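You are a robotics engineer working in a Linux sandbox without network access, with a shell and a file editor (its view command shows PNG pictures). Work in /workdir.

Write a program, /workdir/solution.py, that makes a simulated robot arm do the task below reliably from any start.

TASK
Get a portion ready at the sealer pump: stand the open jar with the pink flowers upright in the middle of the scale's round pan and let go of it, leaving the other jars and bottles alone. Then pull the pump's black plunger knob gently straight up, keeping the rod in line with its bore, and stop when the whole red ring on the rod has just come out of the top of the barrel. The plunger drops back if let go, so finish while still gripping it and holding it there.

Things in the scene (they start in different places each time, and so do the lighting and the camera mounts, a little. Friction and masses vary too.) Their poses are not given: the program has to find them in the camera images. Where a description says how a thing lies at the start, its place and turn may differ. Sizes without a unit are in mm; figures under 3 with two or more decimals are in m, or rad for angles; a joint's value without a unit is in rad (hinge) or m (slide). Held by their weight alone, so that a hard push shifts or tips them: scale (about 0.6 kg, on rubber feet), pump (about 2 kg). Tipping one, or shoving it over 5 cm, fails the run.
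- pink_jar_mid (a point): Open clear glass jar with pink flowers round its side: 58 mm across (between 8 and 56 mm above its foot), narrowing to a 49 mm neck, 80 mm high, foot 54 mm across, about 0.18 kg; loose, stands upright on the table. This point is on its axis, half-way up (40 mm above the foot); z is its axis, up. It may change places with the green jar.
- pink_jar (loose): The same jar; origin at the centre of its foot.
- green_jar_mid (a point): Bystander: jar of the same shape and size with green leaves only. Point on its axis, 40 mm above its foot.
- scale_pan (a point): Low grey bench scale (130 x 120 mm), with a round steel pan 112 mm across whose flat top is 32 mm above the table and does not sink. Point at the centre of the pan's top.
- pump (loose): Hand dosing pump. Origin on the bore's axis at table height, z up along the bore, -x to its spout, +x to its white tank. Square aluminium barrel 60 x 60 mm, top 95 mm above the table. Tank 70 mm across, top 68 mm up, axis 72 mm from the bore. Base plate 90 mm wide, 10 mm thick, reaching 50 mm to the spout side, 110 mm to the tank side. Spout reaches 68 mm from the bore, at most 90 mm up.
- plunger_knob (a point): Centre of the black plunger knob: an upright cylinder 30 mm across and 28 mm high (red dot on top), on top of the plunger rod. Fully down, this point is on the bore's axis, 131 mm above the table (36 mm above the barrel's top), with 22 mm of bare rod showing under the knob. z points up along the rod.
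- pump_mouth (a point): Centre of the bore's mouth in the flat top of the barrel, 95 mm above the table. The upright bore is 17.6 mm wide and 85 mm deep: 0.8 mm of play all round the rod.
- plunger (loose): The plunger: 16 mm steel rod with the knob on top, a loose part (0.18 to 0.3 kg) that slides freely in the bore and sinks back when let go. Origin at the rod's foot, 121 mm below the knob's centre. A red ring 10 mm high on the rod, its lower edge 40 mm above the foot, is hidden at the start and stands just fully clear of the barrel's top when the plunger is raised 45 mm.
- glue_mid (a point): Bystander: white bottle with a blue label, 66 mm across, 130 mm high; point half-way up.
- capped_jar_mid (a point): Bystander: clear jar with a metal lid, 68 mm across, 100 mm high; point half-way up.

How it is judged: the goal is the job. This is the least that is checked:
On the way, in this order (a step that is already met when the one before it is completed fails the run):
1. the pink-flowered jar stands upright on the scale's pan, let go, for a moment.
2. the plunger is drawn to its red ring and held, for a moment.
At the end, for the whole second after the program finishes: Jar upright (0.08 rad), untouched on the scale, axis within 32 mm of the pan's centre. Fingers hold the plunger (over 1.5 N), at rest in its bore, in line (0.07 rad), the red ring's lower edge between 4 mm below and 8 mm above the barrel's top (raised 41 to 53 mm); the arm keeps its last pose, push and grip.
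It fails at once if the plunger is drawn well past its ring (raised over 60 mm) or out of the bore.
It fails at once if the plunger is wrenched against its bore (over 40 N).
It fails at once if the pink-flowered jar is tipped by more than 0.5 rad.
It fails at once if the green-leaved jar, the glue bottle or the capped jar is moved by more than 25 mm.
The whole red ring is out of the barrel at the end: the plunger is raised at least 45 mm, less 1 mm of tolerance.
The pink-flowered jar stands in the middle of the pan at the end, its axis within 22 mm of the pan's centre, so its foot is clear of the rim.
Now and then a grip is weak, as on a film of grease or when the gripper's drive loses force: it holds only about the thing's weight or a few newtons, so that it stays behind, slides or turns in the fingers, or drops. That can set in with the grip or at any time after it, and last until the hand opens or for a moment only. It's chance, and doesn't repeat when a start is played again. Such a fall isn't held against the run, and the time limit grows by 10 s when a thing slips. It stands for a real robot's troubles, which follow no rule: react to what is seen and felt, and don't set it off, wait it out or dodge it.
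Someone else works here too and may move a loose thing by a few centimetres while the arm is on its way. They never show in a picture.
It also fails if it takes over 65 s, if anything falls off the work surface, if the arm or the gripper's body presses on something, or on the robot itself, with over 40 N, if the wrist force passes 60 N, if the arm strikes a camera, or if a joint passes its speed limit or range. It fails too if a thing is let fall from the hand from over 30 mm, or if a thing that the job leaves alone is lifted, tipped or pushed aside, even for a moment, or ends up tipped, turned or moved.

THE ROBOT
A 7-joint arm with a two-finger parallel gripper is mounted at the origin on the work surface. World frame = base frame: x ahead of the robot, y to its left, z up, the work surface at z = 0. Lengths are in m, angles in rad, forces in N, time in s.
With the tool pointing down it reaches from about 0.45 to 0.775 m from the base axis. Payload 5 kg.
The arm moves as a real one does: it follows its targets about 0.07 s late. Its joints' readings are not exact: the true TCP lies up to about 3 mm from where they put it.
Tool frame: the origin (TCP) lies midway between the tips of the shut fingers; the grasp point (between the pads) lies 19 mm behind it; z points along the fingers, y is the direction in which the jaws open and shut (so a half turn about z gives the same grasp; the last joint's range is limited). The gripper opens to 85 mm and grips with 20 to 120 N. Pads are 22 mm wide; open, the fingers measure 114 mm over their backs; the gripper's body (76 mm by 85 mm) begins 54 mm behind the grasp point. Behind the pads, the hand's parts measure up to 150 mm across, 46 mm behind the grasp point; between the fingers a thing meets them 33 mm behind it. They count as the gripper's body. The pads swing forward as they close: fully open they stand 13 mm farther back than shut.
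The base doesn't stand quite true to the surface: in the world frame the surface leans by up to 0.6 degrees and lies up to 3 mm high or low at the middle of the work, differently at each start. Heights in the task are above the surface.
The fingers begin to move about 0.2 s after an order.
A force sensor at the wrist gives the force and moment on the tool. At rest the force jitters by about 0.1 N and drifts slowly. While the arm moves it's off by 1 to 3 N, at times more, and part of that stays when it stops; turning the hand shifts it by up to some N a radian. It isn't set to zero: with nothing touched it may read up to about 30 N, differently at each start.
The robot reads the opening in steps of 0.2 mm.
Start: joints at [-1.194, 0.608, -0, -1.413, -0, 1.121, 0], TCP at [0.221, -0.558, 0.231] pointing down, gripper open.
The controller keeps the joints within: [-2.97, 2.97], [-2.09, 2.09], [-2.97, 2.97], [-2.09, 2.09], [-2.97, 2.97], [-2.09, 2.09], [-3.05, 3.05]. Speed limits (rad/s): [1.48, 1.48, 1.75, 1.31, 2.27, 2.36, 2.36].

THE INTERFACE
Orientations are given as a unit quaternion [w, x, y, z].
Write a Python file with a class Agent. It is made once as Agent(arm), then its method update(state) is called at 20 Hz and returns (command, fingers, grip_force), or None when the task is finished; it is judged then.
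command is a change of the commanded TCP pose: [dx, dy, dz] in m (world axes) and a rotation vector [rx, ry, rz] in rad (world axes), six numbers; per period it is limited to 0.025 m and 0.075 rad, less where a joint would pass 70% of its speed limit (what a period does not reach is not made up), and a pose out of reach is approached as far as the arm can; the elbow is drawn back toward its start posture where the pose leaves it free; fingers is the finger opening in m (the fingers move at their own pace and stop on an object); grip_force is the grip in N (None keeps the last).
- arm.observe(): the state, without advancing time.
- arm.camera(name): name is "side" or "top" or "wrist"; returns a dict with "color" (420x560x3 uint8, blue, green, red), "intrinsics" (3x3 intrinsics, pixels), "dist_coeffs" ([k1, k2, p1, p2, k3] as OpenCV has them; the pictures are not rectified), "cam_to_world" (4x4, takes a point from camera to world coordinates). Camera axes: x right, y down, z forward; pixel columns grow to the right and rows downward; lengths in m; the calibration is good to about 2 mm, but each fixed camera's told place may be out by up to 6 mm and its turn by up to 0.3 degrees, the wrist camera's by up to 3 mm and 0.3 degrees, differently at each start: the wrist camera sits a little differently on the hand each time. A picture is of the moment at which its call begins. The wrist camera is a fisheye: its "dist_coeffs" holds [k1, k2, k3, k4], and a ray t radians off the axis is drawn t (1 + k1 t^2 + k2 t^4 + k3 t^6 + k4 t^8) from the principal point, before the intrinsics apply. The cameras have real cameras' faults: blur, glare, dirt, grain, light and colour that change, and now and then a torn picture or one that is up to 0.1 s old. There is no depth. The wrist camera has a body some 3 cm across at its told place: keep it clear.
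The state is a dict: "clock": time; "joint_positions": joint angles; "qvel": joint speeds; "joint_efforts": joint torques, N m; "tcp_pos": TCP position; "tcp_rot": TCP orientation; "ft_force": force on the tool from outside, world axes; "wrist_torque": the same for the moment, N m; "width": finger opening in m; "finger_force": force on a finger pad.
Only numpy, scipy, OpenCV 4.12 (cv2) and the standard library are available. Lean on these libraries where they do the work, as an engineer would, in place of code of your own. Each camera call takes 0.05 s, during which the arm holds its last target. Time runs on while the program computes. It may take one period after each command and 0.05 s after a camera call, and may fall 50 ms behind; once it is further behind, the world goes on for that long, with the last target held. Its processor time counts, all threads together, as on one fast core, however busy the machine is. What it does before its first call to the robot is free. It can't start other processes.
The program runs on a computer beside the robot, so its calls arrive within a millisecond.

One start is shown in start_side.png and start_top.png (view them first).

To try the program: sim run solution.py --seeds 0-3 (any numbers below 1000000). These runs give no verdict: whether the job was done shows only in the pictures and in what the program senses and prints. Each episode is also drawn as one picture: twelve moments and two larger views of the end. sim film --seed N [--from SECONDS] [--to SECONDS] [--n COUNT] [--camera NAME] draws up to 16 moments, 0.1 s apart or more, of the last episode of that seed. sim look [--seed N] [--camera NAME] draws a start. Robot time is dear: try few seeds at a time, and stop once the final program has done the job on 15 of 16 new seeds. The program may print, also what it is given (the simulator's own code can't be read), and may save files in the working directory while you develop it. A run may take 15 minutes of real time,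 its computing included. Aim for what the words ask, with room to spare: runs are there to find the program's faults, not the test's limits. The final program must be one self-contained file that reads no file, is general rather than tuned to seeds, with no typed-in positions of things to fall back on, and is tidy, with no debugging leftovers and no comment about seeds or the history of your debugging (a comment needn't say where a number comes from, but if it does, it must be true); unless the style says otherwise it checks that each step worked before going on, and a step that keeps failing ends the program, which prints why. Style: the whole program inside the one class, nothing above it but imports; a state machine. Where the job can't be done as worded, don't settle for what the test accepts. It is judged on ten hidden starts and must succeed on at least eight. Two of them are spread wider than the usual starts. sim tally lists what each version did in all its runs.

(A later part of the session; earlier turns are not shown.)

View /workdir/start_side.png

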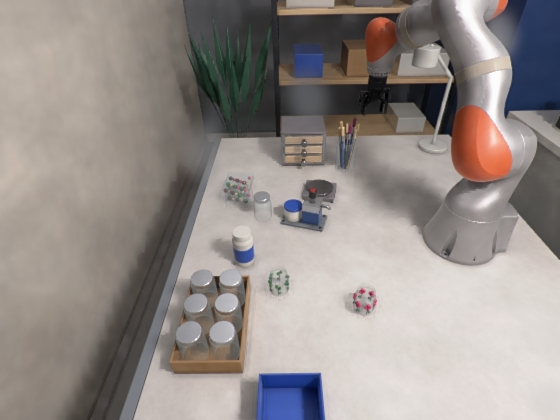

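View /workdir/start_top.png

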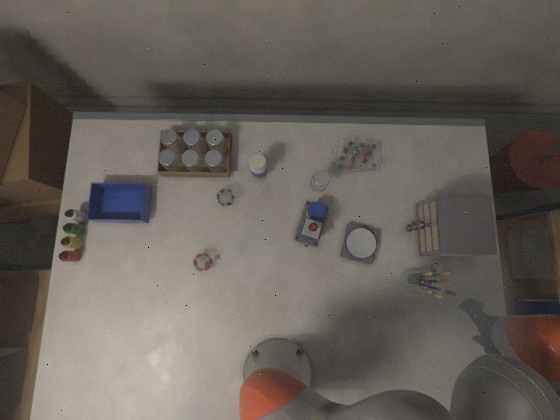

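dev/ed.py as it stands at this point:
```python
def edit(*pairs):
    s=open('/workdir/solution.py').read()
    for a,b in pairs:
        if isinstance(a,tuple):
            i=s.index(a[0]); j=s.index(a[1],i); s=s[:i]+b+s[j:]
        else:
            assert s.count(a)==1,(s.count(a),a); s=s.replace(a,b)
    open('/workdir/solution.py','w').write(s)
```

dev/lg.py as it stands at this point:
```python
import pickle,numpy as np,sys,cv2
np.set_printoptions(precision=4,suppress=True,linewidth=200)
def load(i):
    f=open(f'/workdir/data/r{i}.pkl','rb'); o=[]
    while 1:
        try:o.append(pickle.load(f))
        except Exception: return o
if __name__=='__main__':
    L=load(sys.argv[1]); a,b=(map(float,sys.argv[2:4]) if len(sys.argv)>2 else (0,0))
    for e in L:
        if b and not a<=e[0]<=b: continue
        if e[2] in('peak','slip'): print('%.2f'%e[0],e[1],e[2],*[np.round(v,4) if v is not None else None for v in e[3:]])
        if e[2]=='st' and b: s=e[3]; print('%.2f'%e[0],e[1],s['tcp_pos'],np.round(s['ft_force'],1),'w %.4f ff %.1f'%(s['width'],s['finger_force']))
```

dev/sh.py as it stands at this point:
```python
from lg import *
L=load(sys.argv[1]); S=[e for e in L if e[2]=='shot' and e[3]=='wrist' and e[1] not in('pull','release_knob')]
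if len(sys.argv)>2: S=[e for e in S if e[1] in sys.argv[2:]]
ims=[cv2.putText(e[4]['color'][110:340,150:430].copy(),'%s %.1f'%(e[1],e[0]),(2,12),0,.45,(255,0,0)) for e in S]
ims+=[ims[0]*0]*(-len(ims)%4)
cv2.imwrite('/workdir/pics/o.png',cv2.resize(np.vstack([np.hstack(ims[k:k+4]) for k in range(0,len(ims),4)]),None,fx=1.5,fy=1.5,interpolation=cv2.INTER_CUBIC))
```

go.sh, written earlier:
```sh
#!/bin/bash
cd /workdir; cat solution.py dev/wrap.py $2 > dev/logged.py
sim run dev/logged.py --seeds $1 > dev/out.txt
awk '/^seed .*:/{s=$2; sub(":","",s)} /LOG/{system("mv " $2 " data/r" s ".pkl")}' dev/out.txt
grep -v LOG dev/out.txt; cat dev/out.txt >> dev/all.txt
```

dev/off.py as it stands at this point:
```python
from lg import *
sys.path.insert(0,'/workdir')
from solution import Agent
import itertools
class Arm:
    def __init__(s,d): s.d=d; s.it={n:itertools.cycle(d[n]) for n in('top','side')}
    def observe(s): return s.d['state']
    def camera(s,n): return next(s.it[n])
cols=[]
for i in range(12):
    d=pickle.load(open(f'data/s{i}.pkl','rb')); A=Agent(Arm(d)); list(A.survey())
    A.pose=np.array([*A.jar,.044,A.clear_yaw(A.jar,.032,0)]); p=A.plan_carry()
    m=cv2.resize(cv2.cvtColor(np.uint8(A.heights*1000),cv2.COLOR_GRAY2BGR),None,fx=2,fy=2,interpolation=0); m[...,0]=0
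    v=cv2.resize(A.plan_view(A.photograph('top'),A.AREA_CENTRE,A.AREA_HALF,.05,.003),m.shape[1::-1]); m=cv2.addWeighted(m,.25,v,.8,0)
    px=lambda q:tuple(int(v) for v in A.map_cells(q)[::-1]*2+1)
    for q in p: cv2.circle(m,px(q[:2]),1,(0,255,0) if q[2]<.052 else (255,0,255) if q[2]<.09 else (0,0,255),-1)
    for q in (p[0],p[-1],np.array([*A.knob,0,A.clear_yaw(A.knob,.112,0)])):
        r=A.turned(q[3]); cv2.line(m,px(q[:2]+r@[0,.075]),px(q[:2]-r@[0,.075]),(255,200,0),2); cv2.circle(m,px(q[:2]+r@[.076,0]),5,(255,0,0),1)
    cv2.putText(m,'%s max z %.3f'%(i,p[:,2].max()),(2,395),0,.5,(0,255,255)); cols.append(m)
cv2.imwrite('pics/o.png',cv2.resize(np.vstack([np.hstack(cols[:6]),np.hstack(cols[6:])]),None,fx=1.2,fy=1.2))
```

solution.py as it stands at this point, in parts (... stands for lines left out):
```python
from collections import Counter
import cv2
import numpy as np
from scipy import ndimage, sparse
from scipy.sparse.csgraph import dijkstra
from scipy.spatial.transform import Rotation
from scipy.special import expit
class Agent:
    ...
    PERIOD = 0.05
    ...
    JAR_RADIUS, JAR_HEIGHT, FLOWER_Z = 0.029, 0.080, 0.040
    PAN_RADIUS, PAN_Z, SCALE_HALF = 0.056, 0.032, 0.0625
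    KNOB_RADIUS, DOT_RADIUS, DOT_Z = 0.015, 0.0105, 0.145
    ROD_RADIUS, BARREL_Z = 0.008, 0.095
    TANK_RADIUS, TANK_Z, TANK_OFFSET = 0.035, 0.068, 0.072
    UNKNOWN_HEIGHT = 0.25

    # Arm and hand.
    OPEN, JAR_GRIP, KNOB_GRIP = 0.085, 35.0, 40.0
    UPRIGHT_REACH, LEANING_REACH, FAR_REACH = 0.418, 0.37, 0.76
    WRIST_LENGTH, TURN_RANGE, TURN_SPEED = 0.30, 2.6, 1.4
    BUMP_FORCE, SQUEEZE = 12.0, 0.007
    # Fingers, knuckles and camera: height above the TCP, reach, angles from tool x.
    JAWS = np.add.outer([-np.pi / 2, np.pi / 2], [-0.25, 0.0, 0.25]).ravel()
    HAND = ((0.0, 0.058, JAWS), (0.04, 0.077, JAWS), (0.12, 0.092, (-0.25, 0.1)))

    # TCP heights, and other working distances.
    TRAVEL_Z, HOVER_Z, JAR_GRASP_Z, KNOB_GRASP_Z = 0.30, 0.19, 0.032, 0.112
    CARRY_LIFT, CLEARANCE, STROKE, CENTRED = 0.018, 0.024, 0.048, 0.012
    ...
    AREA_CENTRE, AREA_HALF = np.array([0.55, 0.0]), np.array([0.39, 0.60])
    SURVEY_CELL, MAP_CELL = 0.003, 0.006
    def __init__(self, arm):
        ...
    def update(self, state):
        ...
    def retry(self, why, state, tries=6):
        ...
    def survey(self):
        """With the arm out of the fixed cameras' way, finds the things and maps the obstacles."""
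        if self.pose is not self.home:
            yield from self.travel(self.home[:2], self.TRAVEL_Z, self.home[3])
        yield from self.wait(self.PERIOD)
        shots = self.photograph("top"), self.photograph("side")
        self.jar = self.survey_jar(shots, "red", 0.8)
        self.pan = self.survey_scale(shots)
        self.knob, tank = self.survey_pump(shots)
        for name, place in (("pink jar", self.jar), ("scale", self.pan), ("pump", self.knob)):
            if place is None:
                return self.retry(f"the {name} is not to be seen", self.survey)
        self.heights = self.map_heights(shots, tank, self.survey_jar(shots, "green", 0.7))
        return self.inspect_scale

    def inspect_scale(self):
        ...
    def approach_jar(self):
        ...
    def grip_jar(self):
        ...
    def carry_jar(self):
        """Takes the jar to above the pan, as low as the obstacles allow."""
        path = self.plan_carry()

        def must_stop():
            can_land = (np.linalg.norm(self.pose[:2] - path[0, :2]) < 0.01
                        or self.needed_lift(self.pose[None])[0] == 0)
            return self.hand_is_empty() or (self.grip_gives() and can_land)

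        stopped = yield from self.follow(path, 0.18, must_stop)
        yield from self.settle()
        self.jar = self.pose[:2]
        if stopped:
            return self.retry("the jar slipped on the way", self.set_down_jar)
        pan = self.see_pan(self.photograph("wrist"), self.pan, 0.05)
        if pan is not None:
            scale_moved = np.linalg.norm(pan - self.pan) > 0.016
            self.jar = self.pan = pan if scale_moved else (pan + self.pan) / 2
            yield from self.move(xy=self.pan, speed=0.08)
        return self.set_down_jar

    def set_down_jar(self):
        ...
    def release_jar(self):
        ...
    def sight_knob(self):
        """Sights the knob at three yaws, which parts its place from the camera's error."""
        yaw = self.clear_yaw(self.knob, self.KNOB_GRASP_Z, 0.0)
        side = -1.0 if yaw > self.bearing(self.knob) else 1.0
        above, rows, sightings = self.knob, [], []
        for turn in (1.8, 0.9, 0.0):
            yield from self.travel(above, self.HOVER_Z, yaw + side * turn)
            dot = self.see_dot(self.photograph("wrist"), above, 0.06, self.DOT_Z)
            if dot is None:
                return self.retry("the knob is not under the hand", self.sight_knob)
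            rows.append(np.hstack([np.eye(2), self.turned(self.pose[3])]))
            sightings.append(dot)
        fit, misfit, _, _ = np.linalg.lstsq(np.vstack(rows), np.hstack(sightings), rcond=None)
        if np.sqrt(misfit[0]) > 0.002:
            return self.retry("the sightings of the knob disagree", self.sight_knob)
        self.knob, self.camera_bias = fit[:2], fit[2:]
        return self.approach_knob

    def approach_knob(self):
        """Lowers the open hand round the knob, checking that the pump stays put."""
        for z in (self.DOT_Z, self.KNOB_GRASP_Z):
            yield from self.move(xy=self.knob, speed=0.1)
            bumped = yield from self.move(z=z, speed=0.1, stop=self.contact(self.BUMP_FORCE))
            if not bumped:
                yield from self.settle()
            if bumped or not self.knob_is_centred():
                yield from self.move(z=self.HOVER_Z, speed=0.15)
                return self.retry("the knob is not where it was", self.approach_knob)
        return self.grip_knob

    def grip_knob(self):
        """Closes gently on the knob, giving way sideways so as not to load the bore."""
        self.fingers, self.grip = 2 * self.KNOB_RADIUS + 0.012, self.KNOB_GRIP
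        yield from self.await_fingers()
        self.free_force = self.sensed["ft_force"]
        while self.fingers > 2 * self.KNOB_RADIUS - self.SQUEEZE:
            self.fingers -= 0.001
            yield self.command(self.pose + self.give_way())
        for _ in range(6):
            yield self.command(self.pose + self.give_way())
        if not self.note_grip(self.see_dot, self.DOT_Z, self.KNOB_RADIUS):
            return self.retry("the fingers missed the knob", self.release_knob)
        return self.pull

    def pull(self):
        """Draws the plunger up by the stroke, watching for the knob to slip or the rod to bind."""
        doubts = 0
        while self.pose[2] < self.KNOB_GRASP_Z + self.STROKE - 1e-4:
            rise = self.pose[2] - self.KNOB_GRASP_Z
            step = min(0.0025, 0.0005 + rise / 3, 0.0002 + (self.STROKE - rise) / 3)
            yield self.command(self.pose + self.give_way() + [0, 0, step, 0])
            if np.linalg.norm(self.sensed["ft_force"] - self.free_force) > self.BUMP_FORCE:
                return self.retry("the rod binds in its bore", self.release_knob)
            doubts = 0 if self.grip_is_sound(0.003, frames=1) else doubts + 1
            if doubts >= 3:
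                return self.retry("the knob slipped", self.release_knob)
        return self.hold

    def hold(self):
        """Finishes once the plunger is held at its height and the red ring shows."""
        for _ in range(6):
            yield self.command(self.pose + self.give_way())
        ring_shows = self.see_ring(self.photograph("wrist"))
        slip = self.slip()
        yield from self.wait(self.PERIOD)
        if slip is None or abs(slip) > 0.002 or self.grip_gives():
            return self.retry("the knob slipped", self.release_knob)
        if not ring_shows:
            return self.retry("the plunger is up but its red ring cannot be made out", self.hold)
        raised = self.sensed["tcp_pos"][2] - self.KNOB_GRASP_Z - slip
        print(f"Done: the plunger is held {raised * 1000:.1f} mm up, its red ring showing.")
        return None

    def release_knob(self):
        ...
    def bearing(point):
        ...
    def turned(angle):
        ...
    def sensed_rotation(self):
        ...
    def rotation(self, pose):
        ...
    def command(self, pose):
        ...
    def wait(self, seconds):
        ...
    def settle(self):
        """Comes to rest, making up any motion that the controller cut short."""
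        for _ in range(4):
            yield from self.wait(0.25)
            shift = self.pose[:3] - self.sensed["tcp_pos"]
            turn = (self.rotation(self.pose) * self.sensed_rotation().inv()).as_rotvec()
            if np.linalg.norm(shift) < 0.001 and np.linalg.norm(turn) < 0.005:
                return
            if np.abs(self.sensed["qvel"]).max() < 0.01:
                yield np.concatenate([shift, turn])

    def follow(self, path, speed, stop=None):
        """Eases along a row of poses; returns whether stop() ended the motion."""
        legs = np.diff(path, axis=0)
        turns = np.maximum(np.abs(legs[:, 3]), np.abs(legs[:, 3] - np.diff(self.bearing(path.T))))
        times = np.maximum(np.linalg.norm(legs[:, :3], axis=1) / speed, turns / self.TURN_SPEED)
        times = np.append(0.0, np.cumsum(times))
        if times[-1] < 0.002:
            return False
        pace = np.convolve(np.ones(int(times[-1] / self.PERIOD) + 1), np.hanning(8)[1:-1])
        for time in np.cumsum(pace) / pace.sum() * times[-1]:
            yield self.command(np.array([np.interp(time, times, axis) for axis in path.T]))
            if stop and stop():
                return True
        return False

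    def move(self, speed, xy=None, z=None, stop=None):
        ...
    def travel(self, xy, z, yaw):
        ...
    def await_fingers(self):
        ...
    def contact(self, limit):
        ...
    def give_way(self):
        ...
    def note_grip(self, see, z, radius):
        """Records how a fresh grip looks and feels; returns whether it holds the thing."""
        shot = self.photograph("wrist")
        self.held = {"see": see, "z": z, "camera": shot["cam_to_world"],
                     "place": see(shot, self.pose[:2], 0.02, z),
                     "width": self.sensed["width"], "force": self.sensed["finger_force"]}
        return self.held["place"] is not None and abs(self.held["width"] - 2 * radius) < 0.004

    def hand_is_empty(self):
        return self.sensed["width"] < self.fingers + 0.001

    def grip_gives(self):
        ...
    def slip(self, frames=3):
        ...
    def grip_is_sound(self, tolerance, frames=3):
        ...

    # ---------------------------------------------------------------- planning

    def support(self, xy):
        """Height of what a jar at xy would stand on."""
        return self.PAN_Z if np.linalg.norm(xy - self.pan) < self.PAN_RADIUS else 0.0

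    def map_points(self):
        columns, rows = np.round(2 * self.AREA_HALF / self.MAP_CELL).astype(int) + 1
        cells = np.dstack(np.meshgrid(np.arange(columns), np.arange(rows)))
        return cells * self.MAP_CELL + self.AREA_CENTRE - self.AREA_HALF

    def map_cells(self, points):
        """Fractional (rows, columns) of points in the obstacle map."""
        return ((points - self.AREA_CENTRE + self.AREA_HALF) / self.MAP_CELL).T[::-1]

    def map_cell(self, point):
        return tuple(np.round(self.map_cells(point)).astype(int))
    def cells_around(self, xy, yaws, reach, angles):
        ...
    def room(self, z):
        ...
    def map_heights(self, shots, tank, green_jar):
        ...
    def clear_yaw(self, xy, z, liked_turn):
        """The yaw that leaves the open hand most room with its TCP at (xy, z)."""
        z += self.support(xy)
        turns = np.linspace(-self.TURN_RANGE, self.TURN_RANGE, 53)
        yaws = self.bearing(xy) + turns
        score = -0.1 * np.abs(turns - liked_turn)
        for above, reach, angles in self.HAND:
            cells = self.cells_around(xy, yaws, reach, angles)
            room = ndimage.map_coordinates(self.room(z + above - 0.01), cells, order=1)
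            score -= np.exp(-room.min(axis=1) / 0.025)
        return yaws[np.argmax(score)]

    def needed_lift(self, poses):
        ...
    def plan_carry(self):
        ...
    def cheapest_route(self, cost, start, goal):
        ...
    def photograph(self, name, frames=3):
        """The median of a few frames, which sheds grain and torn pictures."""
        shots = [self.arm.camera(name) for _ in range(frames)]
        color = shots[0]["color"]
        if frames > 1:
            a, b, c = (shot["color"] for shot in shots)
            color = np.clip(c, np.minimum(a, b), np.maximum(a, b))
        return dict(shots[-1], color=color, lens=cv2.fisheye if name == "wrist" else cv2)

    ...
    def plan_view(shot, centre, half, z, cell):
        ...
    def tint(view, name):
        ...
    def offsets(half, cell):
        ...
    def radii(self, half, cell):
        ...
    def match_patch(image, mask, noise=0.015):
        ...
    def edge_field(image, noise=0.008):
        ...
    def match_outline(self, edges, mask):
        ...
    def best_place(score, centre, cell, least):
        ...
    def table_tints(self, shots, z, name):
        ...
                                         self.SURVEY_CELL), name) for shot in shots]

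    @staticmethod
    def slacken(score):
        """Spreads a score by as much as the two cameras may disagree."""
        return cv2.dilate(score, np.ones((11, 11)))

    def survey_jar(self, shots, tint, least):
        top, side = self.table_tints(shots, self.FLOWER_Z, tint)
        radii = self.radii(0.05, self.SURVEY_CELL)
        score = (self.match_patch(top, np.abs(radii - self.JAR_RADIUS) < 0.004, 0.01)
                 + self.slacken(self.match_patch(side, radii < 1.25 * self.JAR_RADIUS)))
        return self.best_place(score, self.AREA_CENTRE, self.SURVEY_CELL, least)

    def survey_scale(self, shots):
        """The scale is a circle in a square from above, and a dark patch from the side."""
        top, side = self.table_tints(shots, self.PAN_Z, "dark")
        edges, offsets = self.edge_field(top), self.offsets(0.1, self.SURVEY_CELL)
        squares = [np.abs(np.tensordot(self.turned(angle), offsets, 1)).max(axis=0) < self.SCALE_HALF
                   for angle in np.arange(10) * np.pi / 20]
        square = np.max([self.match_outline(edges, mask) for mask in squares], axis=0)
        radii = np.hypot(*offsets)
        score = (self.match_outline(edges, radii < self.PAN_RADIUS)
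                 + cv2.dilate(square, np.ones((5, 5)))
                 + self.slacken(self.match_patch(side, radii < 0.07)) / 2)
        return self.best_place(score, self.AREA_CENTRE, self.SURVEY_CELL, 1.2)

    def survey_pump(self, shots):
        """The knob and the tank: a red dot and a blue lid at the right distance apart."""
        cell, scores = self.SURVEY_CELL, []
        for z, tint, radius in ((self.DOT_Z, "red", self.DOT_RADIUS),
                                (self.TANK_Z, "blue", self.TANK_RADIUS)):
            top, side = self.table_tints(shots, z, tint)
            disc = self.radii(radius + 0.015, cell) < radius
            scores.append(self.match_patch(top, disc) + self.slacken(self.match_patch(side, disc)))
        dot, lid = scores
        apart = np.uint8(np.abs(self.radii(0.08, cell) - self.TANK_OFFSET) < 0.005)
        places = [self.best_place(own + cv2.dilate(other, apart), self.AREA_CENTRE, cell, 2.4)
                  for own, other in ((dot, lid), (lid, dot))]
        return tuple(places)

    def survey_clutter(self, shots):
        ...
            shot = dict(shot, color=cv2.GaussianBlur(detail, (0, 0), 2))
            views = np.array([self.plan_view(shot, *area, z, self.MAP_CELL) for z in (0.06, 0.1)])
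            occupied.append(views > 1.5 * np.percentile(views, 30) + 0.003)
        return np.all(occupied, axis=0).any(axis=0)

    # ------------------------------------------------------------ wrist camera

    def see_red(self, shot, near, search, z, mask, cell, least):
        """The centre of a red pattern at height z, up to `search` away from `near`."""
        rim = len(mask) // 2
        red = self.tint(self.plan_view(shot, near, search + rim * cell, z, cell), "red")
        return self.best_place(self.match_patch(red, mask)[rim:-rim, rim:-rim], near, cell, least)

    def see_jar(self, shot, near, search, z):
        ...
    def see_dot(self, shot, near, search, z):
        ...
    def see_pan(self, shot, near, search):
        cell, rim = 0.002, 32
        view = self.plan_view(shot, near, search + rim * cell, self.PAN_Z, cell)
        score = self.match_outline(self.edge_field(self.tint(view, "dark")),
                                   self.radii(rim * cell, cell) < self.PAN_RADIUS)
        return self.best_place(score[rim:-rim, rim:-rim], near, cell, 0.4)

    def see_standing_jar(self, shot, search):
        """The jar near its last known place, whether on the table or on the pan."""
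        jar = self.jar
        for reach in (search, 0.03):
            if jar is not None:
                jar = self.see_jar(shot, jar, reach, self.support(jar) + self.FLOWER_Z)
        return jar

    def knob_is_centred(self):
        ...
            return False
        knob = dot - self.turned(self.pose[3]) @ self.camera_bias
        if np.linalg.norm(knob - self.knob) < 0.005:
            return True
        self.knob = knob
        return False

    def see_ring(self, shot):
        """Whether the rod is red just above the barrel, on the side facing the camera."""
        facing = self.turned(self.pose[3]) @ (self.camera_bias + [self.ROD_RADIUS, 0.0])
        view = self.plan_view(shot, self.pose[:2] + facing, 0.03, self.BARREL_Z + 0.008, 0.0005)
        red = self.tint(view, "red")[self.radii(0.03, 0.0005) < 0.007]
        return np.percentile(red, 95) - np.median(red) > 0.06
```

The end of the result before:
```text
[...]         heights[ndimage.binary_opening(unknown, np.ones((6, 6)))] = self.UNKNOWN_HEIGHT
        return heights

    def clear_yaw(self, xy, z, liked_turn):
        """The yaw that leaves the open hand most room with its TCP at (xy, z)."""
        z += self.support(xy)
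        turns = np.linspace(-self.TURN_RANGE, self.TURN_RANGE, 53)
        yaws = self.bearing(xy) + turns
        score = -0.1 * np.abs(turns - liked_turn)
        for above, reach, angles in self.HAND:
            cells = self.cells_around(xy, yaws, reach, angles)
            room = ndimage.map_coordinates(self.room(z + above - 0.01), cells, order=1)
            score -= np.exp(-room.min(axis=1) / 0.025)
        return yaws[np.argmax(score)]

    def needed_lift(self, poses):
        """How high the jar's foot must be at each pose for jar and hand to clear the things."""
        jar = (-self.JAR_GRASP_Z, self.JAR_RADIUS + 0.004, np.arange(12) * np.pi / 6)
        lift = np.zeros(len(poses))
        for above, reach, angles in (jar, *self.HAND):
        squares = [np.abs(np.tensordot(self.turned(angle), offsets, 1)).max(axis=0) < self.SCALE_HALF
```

```bash
cd /workdir; cat > dev/e6.py <<'EOF'
from ed import edit
edit(
('''                     "place": see(shot, self.pose[:2], 0.02, z),
                     "width": self.sensed["width"], "force": self.sensed["finger_force"]}''','''                     "place": see(shot, self.pose[:2], 0.02, z), "width": self.sensed["width"]}'''),
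('if self.pose is not self.home:','if not np.allclose(self.pose[:2], self.home[:2]):'),
('self.fingers + 0.001','self.fingers + 0.001 and self.sensed["finger_force"] < 1.0'),
('which parts its place from the camera\'s error','to tell its place from the camera\'s mounting error'),
(('        squares = [np.abs','        square = np.max'),'''        frames = (np.tensordot(self.turned(step * np.pi / 20), offsets, 1) for step in range(10))
        squares = (np.abs(frame).max(axis=0) < self.SCALE_HALF for frame in frames)
'''),
('''        places = [self.best_place(own + cv2.dilate(other, apart), self.AREA_CENTRE, cell, 2.4)
                  for own, other in ((dot, lid), (lid, dot))]
        return tuple(places)
''','''        return [self.best_place(own + cv2.dilate(other, apart), self.AREA_CENTRE, cell, 2.4)
                for own, other in ((dot, lid), (lid, dot))]
'''),
('"""The median of a few frames, which','"""One frame, or the median of three, which'),
)
EOF
python3 dev/e6.py
cat > dev/marg.py <<'EOF'
exec(open('dev/off.py').read().split('cols=[]')[0])
class B(Agent):
    def best_place(s,score,c,cell,least):
        p=Agent.best_place(score,c,cell,-9); _,v,_,q=cv2.minMaxLoc(score); t=score.copy(); cv2.circle(t,q,16,-9,-1); s.o.append((p,v,t.max(),Agent.best_place(t,c,cell,-9))); return p
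for i in range(12):
    d=pickle.load(open(f'data/s{i}.pkl','rb')); A=B(Arm(d)); A.o=[]; list(A.survey()); jar=A.jar
    s=' '.join('%.2f/%.2f'%o[1:3] for o in A.o[:3])+' rival jar %s'%A.o[0][3]
    for c in d['side']:
        T=np.linalg.inv(c['cam_to_world']); q=c['intrinsics']@(T@[*jar,.04,1])[:3]; q=(q[:2]/q[2]).astype(int)
        cv2.circle(c['color'],tuple(map(int,q)),22,c['color'][q[1]+25,q[0]+10].tolist(),-1)
    A=B(Arm(d)); A.o=[]; list(A.survey())
    print(i,s,'| jar hidden from side: %.2f/%.2f err %.3f'%(*A.o[0][1:3],np.linalg.norm(A.jar-jar)))
EOF
python3 dev/marg.py
```

```text
0 1.31/0.93 2.08/1.19 3.75/2.41 rival jar [0.7425 0.2217] | jar hidden from side: 0.93/0.78 err 0.107
1 1.26/0.75 2.06/1.28 3.86/2.09 rival jar [ 0.7863 -0.3519] | jar hidden from side: 0.76/0.73 err 0.816
2 1.26/0.78 1.98/1.42 3.82/2.03 rival jar [ 0.7973 -0.3615] | jar hidden from side: 0.78/0.70 err 0.704
3 1.32/0.70 1.92/1.36 3.81/2.19 rival jar [ 0.7919 -0.3689] | jar hidden from side: 0.74/0.70 err 0.000
4 1.30/0.90 2.07/1.24 3.78/2.34 rival jar [0.5741 0.5341] | jar hidden from side: 0.90/0.83 err 0.252
5 1.28/0.83 2.17/1.21 3.84/2.69 rival jar [ 0.786  -0.3614] | jar hidden from side: 0.83/0.73 err 0.725
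6 1.28/0.74 2.03/1.14 3.83/2.85 rival jar [ 0.3354 -0.521 ] | jar hidden from side: 0.75/0.72 err 0.730
7 1.29/0.69 1.94/1.22 3.80/2.72 rival jar [ 0.7912 -0.3657] | jar hidden from side: 0.72/0.69 err 0.000
8 1.23/0.68 1.93/1.23 3.89/2.49 rival jar [ 0.7903 -0.3685] | jar hidden from side: 0.69/0.68 err 0.000
9 1.30/0.73 1.96/1.23 3.80/2.22 rival jar [ 0.7983 -0.3536] | jar hidden from side: 0.73/0.70 err 0.620
10 1.25/0.74 2.03/1.19 3.82/2.74 rival jar [ 0.7898 -0.3628] | jar hidden from side: 0.74/0.69 err 0.773
11 1.26/0.71 1.93/1.22 3.85/2.63 rival jar [ 0.7851 -0.365 ] | jar hidden from side: 0.72/0.71 err 0.618
```

```bash
cd /workdir; cat > dev/e7.py <<'EOF'
from ed import edit
edit(
(('    def map_points(','    def map_cells('),'''    def map_points(self, cell=MAP_CELL):
        """World xy of every cell of the searched area."""
        columns, rows = np.round(2 * self.AREA_HALF / cell).astype(int) + 1
        cells = np.dstack(np.meshgrid(np.arange(columns), np.arange(rows)))
        return cells * cell + self.AREA_CENTRE - self.AREA_HALF

'''),
('''    def survey_jar(self, shots, tint, least):
''','''    def survey_jar(self, shots, tint, least):
        """A jar within reach: a tinted ring from above, and a tinted patch from the side."""
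'''),
('''1.25 * self.JAR_RADIUS)))
''','''1.25 * self.JAR_RADIUS)))
        score *= np.linalg.norm(self.map_points(self.SURVEY_CELL), axis=2) < self.FAR_REACH
'''),
('0.418, 0.37, 0.76','0.418, 0.37, 0.78'),
('"red", 0.8)','"red", 0.65)'),
)
EOF
python3 dev/e7.py; python3 dev/marg.py; awk 'length>100' solution.py; sim run solution.py --seeds 100-103 | tee dev/final.txt
```

```text
0 1.31/0.93 2.08/1.19 3.75/2.41 rival jar [0.7425 0.2217] | jar hidden from side: 0.93/0.72 err 0.107
1 1.26/0.54 2.06/1.28 3.86/2.09 rival jar [ 0.5166 -0.1444] | jar hidden from side: 0.73/0.54 err 0.000
2 1.26/0.45 1.98/1.42 3.82/2.03 rival jar [ 0.6288 -0.0902] | jar hidden from side: 0.70/0.45 err 0.000
3 1.32/0.68 1.92/1.36 3.81/2.19 rival jar [ 0.5851 -0.3544] | jar hidden from side: 0.74/0.67 err 0.000
4 1.30/0.87 2.07/1.24 3.78/2.34 rival jar [0.5726 0.5266] | jar hidden from side: 0.87/0.83 err 0.244
5 1.28/0.73 2.17/1.21 3.84/2.69 rival jar [ 0.407  -0.2083] | jar hidden from side: 0.73/0.72 err 0.558
6 1.28/0.74 2.03/1.14 3.83/2.85 rival jar [ 0.3354 -0.521 ] | jar hidden from side: 0.75/0.72 err 0.730
7 1.29/0.55 1.94/1.22 3.80/2.72 rival jar [ 0.6041 -0.1881] | jar hidden from side: 0.72/0.55 err 0.000
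8 1.23/0.55 1.93/1.23 3.89/2.49 rival jar [0.732  0.2169] | jar hidden from side: 0.69/0.55 err 0.000
9 1.30/0.61 1.96/1.23 3.80/2.22 rival jar [0.7423 0.2206] | jar hidden from side: 0.70/0.58 err 0.000
10 1.25/0.47 2.03/1.19 3.82/2.74 rival jar [0.7386 0.216 ] | jar hidden from side: 0.69/0.47 err 0.000
11 1.26/0.70 1.93/1.22 3.85/2.63 rival jar [ 0.3427 -0.5486] | jar hidden from side: 0.71/0.68 err 0.700
seed 100: ran (34.73 s, 0.18 s of it while the program computed)
  peaks (forces smoothed over 0.04 s; joint_speed as a share of its limit): {'wrist_N': 16.02, 'joint_speed': 0.54}
  printed:
    Placed: the jar stands 1 mm from the pan's centre.
    Done: the plunger is held 47.8 mm up, its red ring showing.
seed 101: ran (33.27 s, 0.22 s of it while the program computed)
  peaks (forces smoothed over 0.04 s; joint_speed as a share of its limit): {'wrist_N': 18.98, 'joint_speed': 0.55}
  printed:
    Placed: the jar stands 1 mm from the pan's centre.
    Done: the plunger is held 47.8 mm up, its red ring showing.
seed 102: ran (35.29 s, 0.19 s of it while the program computed)
  peaks (forces smoothed over 0.04 s; joint_speed as a share of its limit): {'wrist_N': 21.73, 'joint_speed': 0.54}; upsets: ['pink_jar was moved 26 mm at 5.1 s']
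  printed:
    approach_jar: the jar is not where it was; trying again.
    Placed: the jar stands 4 mm from the pan's centre.
    Done: the plunger is held 47.9 mm up, its red ring showing.
seed 103: ran (53.53 s, 0.18 s of it while the program computed)
  peaks (forces smoothed over 0.04 s; joint_speed as a share of its limit): {'wrist_N': 10.61, 'joint_speed': 0.7}; upsets: ['pink_jar was moved 18 mm at 5.2 s']
  printed:
    approach_jar: the jar is not where it was; trying again.
    release_jar: the jar stands 22 mm from the pan's centre; trying again.
    Placed: the jar stands 4 mm from the pan's centre.
    Done: the plunger is held 48.1 mm up, its red ring showing.
seed 100 drawn, picture: /workdir/pics/film_33_100.png
seed 101 drawn, picture: /workdir/pics/film_33_101.png
seed 102 drawn, picture: /workdir/pics/film_33_102.png
seed 103 drawn, picture: /workdir/pics/film_33_103.png
4 run
```

View /workdir/pics/film_33_103.png

```bash
cd /workdir; p=$(sim film --seed 103 --from 15 --to 26 --n 16 --camera wrist | awk '{print $2}'); cp $p pics/o.png
```

View /workdir/pics/o.png

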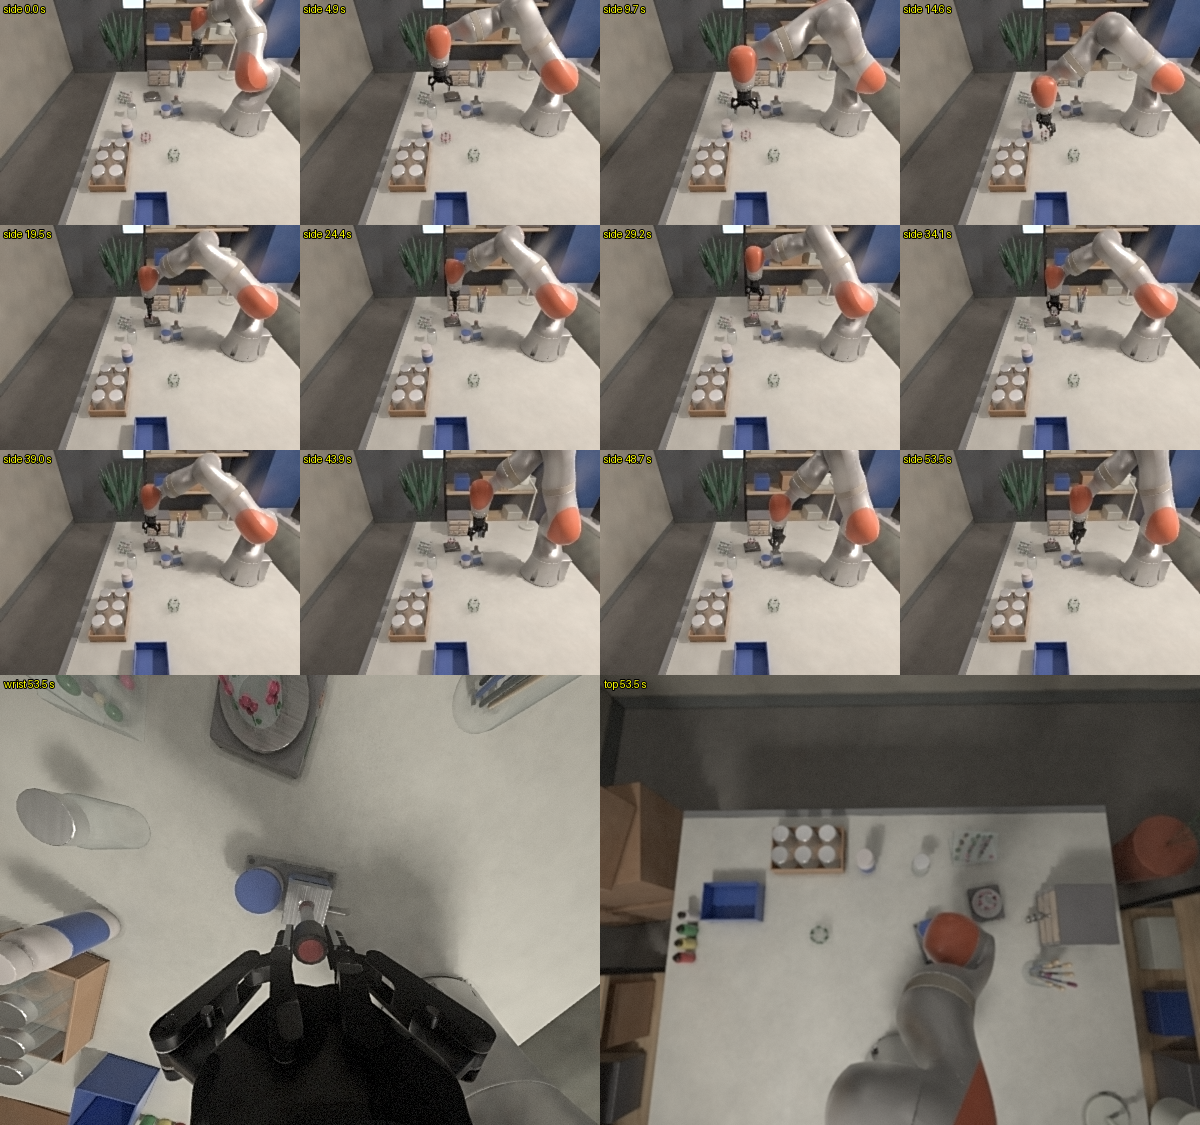

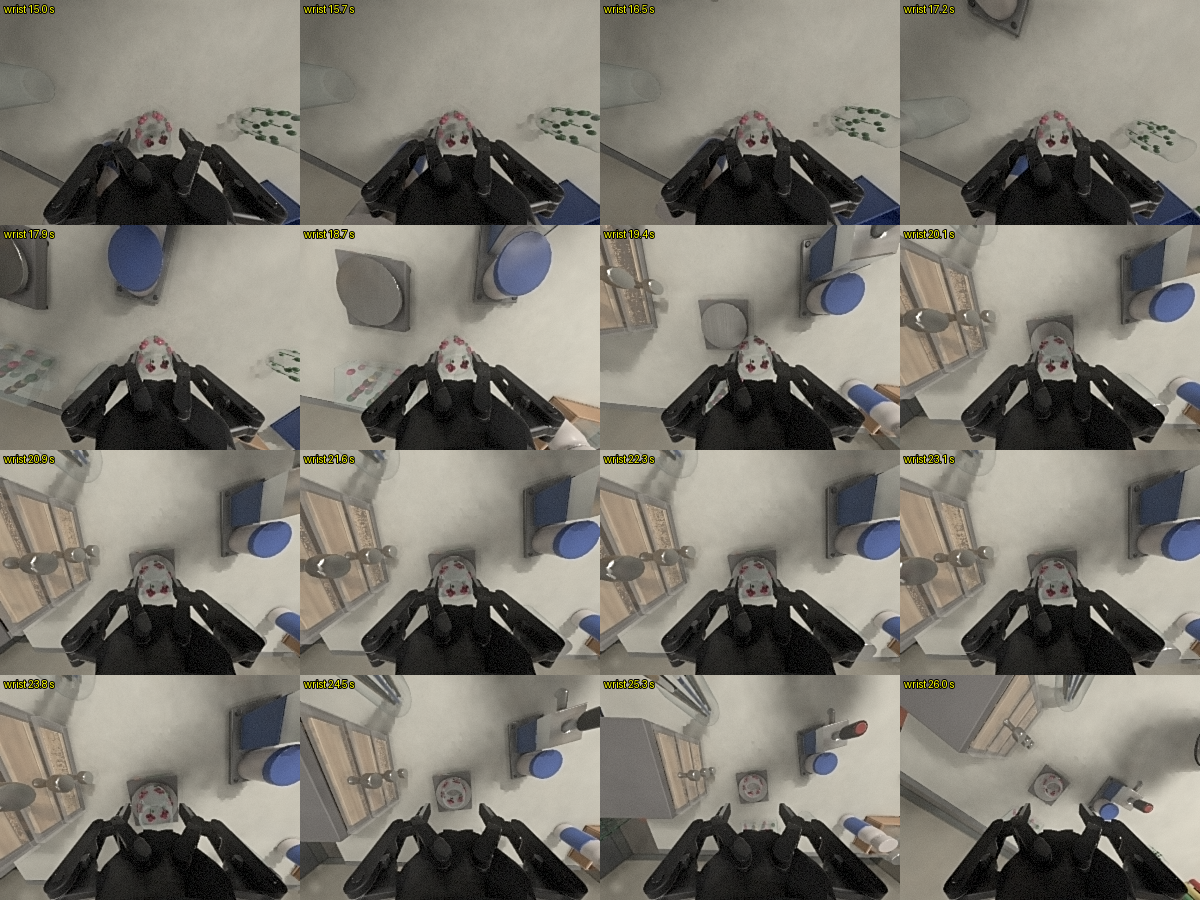

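```bash
cd /workdir; cat > dev/e8.py <<'EOF'
from ed import edit
edit(
(('        if pan is not None:\n            scale_moved','            yield from self.move(xy=self.pan'),'''        # The jar hides half the pan here, so this look may only refine the earlier one.
        if pan is not None and np.linalg.norm(pan - self.pan) < 0.012:
            self.jar = self.pan = (pan + self.pan) / 2
'''),
(('        times = np.maximum(np.linalg','        if times[-1]'),'''        span = np.linalg.norm(path[:, :3] + [0, 0, self.WRIST_LENGTH - self.SHOULDER_Z], axis=1)
        bends = np.abs(np.diff(2 * np.arccos(np.minimum(span / self.ARM_LENGTH, 1))))
        times = np.max([np.linalg.norm(legs[:, :3], axis=1) / speed,
                        turns / self.TURN_SPEED, bends / self.ELBOW_SPEED], axis=0)
        times = np.append(0.0, np.cumsum(times))
'''),
('''    WRIST_LENGTH, TURN_RANGE, TURN_SPEED = 0.30, 2.6, 1.4
''','''    SHOULDER_Z, ARM_LENGTH, WRIST_LENGTH = 0.36, 0.82, 0.30
    TURN_RANGE, TURN_SPEED, ELBOW_SPEED = 2.6, 1.4, 0.75
'''),
('''                yield np.concatenate([shift, turn])
''','''                yield from [np.concatenate([shift, turn]) / 6] * 6
'''),
('score = -0.1 * np.abs','score = -0.18 * np.abs'),
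)
EOF
python3 dev/e8.py; python3 dev/off.py; sim run solution.py --seeds 103,200-202 | tee dev/final.txt | grep -v drawn; sim run solution.py --seeds 203-207 | tee -a dev/final.txt | grep -v drawn
```

```text
seed 103: ran (45.36 s, 0.16 s of it while the program computed)
  peaks (forces smoothed over 0.04 s; joint_speed as a share of its limit): {'wrist_N': 10.65, 'joint_speed': 0.56}; upsets: ['pink_jar was moved 18 mm at 5.2 s']
  printed:
    approach_jar: the jar is not where it was; trying again.
    Placed: the jar stands 3 mm from the pan's centre.
    pull: the knob slipped; trying again.
    Done: the plunger is held 48.0 mm up, its red ring showing.
seed 200: ran (42.45 s, 0.2 s of it while the program computed)
  peaks (forces smoothed over 0.04 s; joint_speed as a share of its limit): {'wrist_N': 12.5, 'joint_speed': 0.53}
  printed:
    Placed: the jar stands 2 mm from the pan's centre.
    approach_knob: the knob is not where it was; trying again.
    pull: the knob slipped; trying again.
    Done: the plunger is held 47.7 mm up, its red ring showing.
seed 201: ran (34.93 s, 0.18 s of it while the program computed)
  peaks (forces smoothed over 0.04 s; joint_speed as a share of its limit): {'wrist_N': 16.72, 'joint_speed': 0.55}
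  printed:
    Placed: the jar stands 1 mm from the pan's centre.
    Done: the plunger is held 47.9 mm up, its red ring showing.
seed 202: ran (35.23 s, 0.18 s of it while the program computed)
  peaks (forces smoothed over 0.04 s; joint_speed as a share of its limit): {'wrist_N': 11.25, 'joint_speed': 0.56}
  printed:
    Placed: the jar stands 6 mm from the pan's centre.
    Done: the plunger is held 47.9 mm up, its red ring showing.
4 run
seed 203: ran (37.87 s, 0.17 s of it while the program computed)
  peaks (forces smoothed over 0.04 s; joint_speed as a share of its limit): {'wrist_N': 17.41, 'joint_speed': 0.54}; upsets: ['pink_jar was moved 23 mm at 6.2 s']
  printed:
    approach_jar: the jar is not where it was; trying again.
    Placed: the jar stands 1 mm from the pan's centre.
    Done: the plunger is held 47.9 mm up, its red ring showing.
seed 204: ran (34.68 s, 0.18 s of it while the program computed)
  peaks (forces smoothed over 0.04 s; joint_speed as a share of its limit): {'wrist_N': 15.09, 'joint_speed': 0.53}
  printed:
    Placed: the jar stands 5 mm from the pan's centre.
    Done: the plunger is held 48.0 mm up, its red ring showing.
seed 205: ran (39.73 s, 0.17 s of it while the program computed)
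  peaks (forces smoothed over 0.04 s; joint_speed as a share of its limit): {'wrist_N': 13.74, 'joint_speed': 0.57}; upsets: ['pink_jar was moved 21 mm at 4.9 s']
  printed:
    approach_jar: the jar is not where it was; trying again.
    Placed: the jar stands 5 mm from the pan's centre.
    Done: the plunger is held 47.9 mm up, its red ring showing.
seed 206: ran (36.33 s, 0.18 s of it while the program computed)
  peaks (forces smoothed over 0.04 s; joint_speed as a share of its limit): {'wrist_N': 14.41, 'joint_speed': 0.54}; upsets: ['pink_jar was moved 22 mm at 6.4 s']
  printed:
    approach_jar: the jar is not where it was; trying again.
    Placed: the jar stands 1 mm from the pan's centre.
    Done: the plunger is held 47.8 mm up, its red ring showing.
seed 207: ran (37.22 s, 0.17 s of it while the program computed)
  peaks (forces smoothed over 0.04 s; joint_speed as a share of its limit): {'wrist_N': 9.41, 'joint_speed': 0.55}; upsets: ['pink_jar was moved 16 mm at 5.0 s']
  printed:
    Placed: the jar stands 2 mm from the pan's centre.
    Done: the plunger is held 47.9 mm up, its red ring showing.
5 run
```

```bash
cd /workdir; dev/go.sh 200; python3 dev/lg.py 200 | grep "knob"; python3 dev/lg.py 200 0 60 | awk '$2!=p{print} {p=$2}' | grep ff | grep "knob\|pull\|release"; python3 dev/sh.py 200 sight_knob approach_knob grip_knob hold
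```

View /workdir/pics/o.png

```text
seed 200: ran (37.21 s, 0.16 s of it while the program computed)
  peaks (forces smoothed over 0.04 s; joint_speed as a share of its limit): {'wrist_N': 21.05, 'joint_speed': 0.53}
  printed:
    Placed: the jar stands 2 mm from the pan's centre.
    approach_knob: the knob is not where it was; trying again.
    Done: the plunger is held 47.7 mm up, its red ring showing.
    survey@0.0 inspect_scale@0.1 approach_jar@3.0 grip_jar@10.2 carry_jar@11.7 set_down_jar@15.8 release_jar@18.3 sight_knob@20.1 approach_knob@25.0 grip_knob@30.4 pull@32.5 hold@35.2 None@35.9
seed 200 drawn, picture: /workdir/pics/film_43_200.png
1 run
22.41 sight_knob peak 0.9828 0.5 0.0005 [ 0.5694 -0.0699]
23.71 sight_knob peak 0.9778 0.5 0.0005 [ 0.57 -0.07]
25.01 sight_knob peak 0.9627 0.5 0.0005 [ 0.5705 -0.0703]
26.46 approach_knob peak 0.8068 0.5 0.0005 [ 0.571  -0.0705]
27.46 approach_knob peak 0.469 0.5 0.0005 None
29.41 approach_knob peak 0.8132 0.5 0.0005 [ 0.571  -0.0705]
30.41 approach_knob peak 0.5654 0.5 0.0005 [ 0.5704 -0.0708]
32.51 grip_knob peak 0.7686 0.5 0.0005 [ 0.5706 -0.0706]
18.31 release_jar [ 0.414  -0.2078  0.0649] [ 2.8 26.9 47.2] w 0.0573 ff 39.6
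20.06 sight_knob [ 0.414  -0.2077  0.19  ] [ 7.7 26.5 24.1] w 0.0849 ff 0.0
25.01 approach_knob [ 0.5669 -0.0719  0.19  ] [ 7.7 26.6 23.6] w 0.0849 ff 0.0
30.41 grip_knob [ 0.5698 -0.0706  0.112 ] [ 7.9 26.6 23.9] w 0.0849 ff 0.0
32.51 pull [ 0.5699 -0.0706  0.1121] [ 7.6 26.5 27.7] w 0.0290 ff 39.1
```

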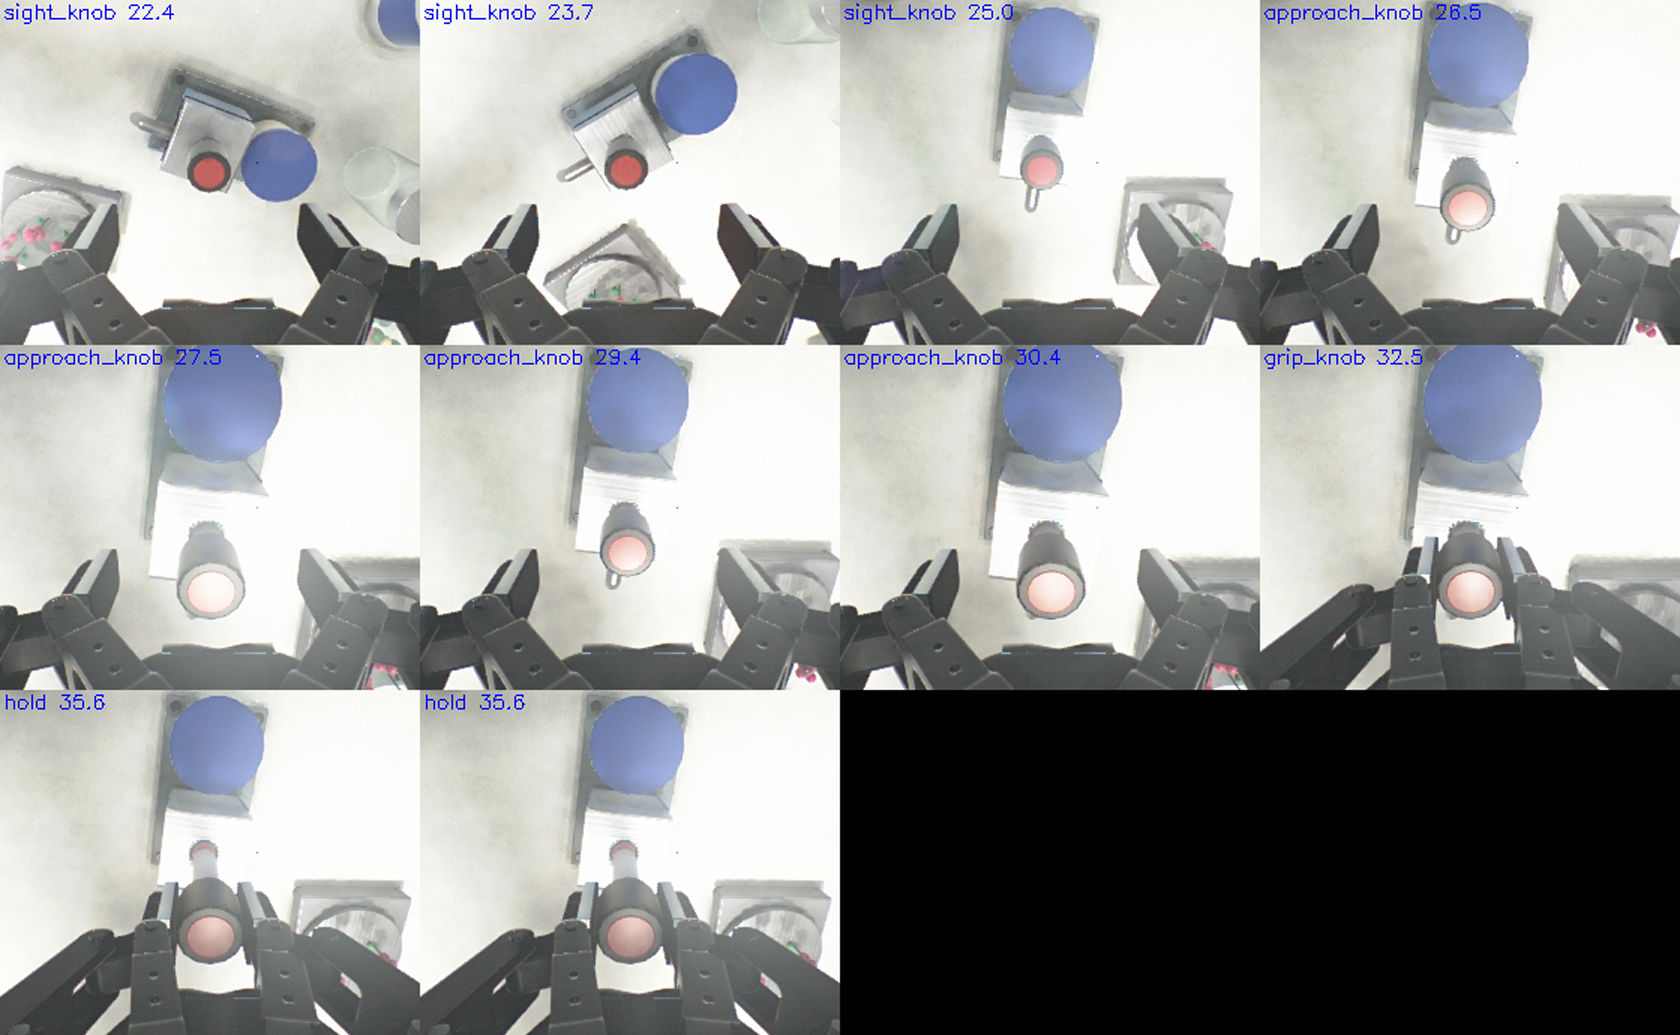

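```bash
cd /workdir; cat > dev/e9.py <<'EOF'
from ed import edit
edit(
(('    def see_red(','    def see_standing_jar('),'''    # Each see_ method gives a thing's xy, up to `search` away from `near`, or None.

    def see_jar(self, shot, near, search, z):
        """The jar, by its ring of flowers at height z."""
        cell, rim = 0.001, 42
        view = self.plan_view(shot, near, search + rim * cell, z, cell)
        ring = np.abs(self.radii(rim * cell, cell) - self.JAR_RADIUS + 0.0005) < 0.004
        score = self.match_patch(self.tint(view, "red"), ring)
        return self.best_place(score[rim:-rim, rim:-rim], near, cell, 0.35)

    def see_dot(self, shot, near, search, z):
        """The knob's dot, by its colour and by its outline, which glare does not wash out."""
        cell, rim = 0.0007, 21
        view = self.plan_view(shot, near, (round(search / cell) + rim) * cell, z, cell)
        disc = self.radii(rim * cell, cell) < self.DOT_RADIUS
        edges = self.edge_field(np.log(np.float32(view[..., 2]) + 40), 0.015)
        score = (np.maximum(self.match_patch(self.tint(view, "red"), disc), 0)
                 + self.match_outline(edges, disc))
        return self.best_place(score[rim:-rim, rim:-rim], near, cell, 0.65)

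    def see_pan(self, shot, near, search):
        """The pan, by its round outline."""
        cell, rim = 0.002, 32
        view = self.plan_view(shot, near, search + rim * cell, self.PAN_Z, cell)
        score = self.match_outline(self.edge_field(self.tint(view, "dark")),
                                   self.radii(rim * cell, cell) < self.PAN_RADIUS)
        return self.best_place(score[rim:-rim, rim:-rim], near, cell, 0.4)

'''),
('''    # Each see_ method gives a thing's xy, up to `search` away from `near`, or None.

''',''),
('self.see_ring(','self.ring_shows('),('def see_ring(','def ring_shows('),
('ring_shows = self','ring_is_out = self'),('if not ring_shows:','if not ring_is_out:'),
('"the knob is not where it was"','"the knob is not seen where it was"'),
)
EOF
grep -q "def see_red" solution.py && cp solution.py dev/old.py && python3 dev/e9.py
cat > dev/dot.py <<'EOF'
from lg import *
sys.path.insert(0,'/workdir')
from solution import Agent
import old
class B(Agent):
    def best_place(s,score,c,cell,least):
        _,s.v,_,q=cv2.minMaxLoc(score); t=score.copy(); cv2.circle(t,q,16,-9,-1); s.v2=t.max(); return Agent.best_place(score,c,cell,-9)
A=B.__new__(B); O=old.Agent.__new__(old.Agent)
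for i in [*range(12),200]:
    L=load(i); pose=[e for e in L if e[2]=='st'][-1][4]; r=[]; g=[]; sl=[]
    for k,e in enumerate(L):
        if e[2]!='shot' or e[3]!='wrist': continue
        s=dict(e[4],lens=cv2.fisheye)
        if e[1] in('sight_knob','approach_knob','grip_knob'):
            p=A.see_dot(s,pose[:2],.06,.145); o=O.see_dot(s,pose[:2],.06,.145); r.append((A.v,A.v2,0 if o is None else np.linalg.norm(p-o)*1e3))
            q=A.see_dot(dict(s,color=np.dstack([s['color'][...,2]]*3)),pose[:2],.06,.145); g.append((A.v,A.v2,np.linalg.norm(p-q)*1e3))
            A.held=dict(see=A.see_dot,z=.145,camera=s['cam_to_world'],place=p)
        elif L[k+2:k+3] and L[k+2][2]=='slip' and e[1] in('pull','hold','release_knob') and L[k+2][3] is not None:
            A.photograph=lambda *a:s; v=A.slip(); sl.append((A.v,v*1e3,L[k+2][3]*1e3))
    r,g,sl=map(np.array,(r,g,sl)); still=abs(sl[:,2])<.6
    print(i,'min %.2f rival %.2f diff %.2f | colourless %.2f rival %.2f diff %.2f'%(r[:,0].min(),*r.max(0)[1:],g[:,0].min(),*g.max(0)[1:]),'| noise %.2f'%abs(sl[still,1]).max(),np.round(sl[~still],1).tolist()[:4])
EOF
python3 dev/dot.py
```

```text
0 min 1.78 rival 0.49 diff 0.46 | colourless 0.91 rival 0.44 diff 0.28 | noise 0.11 []
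1 min 1.86 rival 0.96 diff 0.24 | colourless 0.93 rival 0.41 diff 0.19 | noise 0.37 [[1.9, 1.3, 1.1], [1.8, 4.5, 4.1], [1.8, 4.5, 4.2], [1.8, 4.5, 4.1]]
2 min 1.81 rival 0.54 diff 0.28 | colourless 0.88 rival 0.54 diff 0.14 | noise 0.50 [[1.7, 7.5, 6.8], [1.5, 17.0, 17.8], [1.4, 20.5, 20.3], [1.4, 20.2, 19.7]]
3 min 1.87 rival 0.63 diff 0.27 | colourless 0.92 rival 0.42 diff 0.16 | noise 0.07 [[1.8, 4.9, 6.3], [1.7, 15.8, 16.5], [1.6, 18.4, 19.6], [1.6, 18.4, 19.2]]
4 min 1.79 rival 0.60 diff 0.27 | colourless 0.91 rival 0.60 diff 0.17 | noise 0.10 []
5 min 1.86 rival 0.59 diff 0.25 | colourless 0.92 rival 0.59 diff 0.14 | noise 0.05 []
6 min 1.73 rival 0.48 diff 0.40 | colourless 0.88 rival 0.48 diff 0.16 | noise 0.14 []
7 min 1.88 rival 0.76 diff 0.20 | colourless 0.91 rival 0.42 diff 0.17 | noise 0.09 []
8 min 1.89 rival 0.56 diff 0.25 | colourless 0.92 rival 0.54 diff 0.16 | noise 0.09 []
9 min 1.77 rival 0.60 diff 0.37 | colourless 0.85 rival 0.53 diff 0.18 | noise 0.10 []
10 min 1.91 rival 0.59 diff 0.30 | colourless 0.93 rival 0.49 diff 0.33 | noise 0.15 []
11 min 1.72 rival 0.56 diff 0.44 | colourless 0.80 rival 0.47 diff 0.59 | noise 0.24 []
200 min 1.08 rival 0.53 diff 0.43 | colourless 0.73 rival 0.40 diff 2.34 | noise 0.64 []
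```

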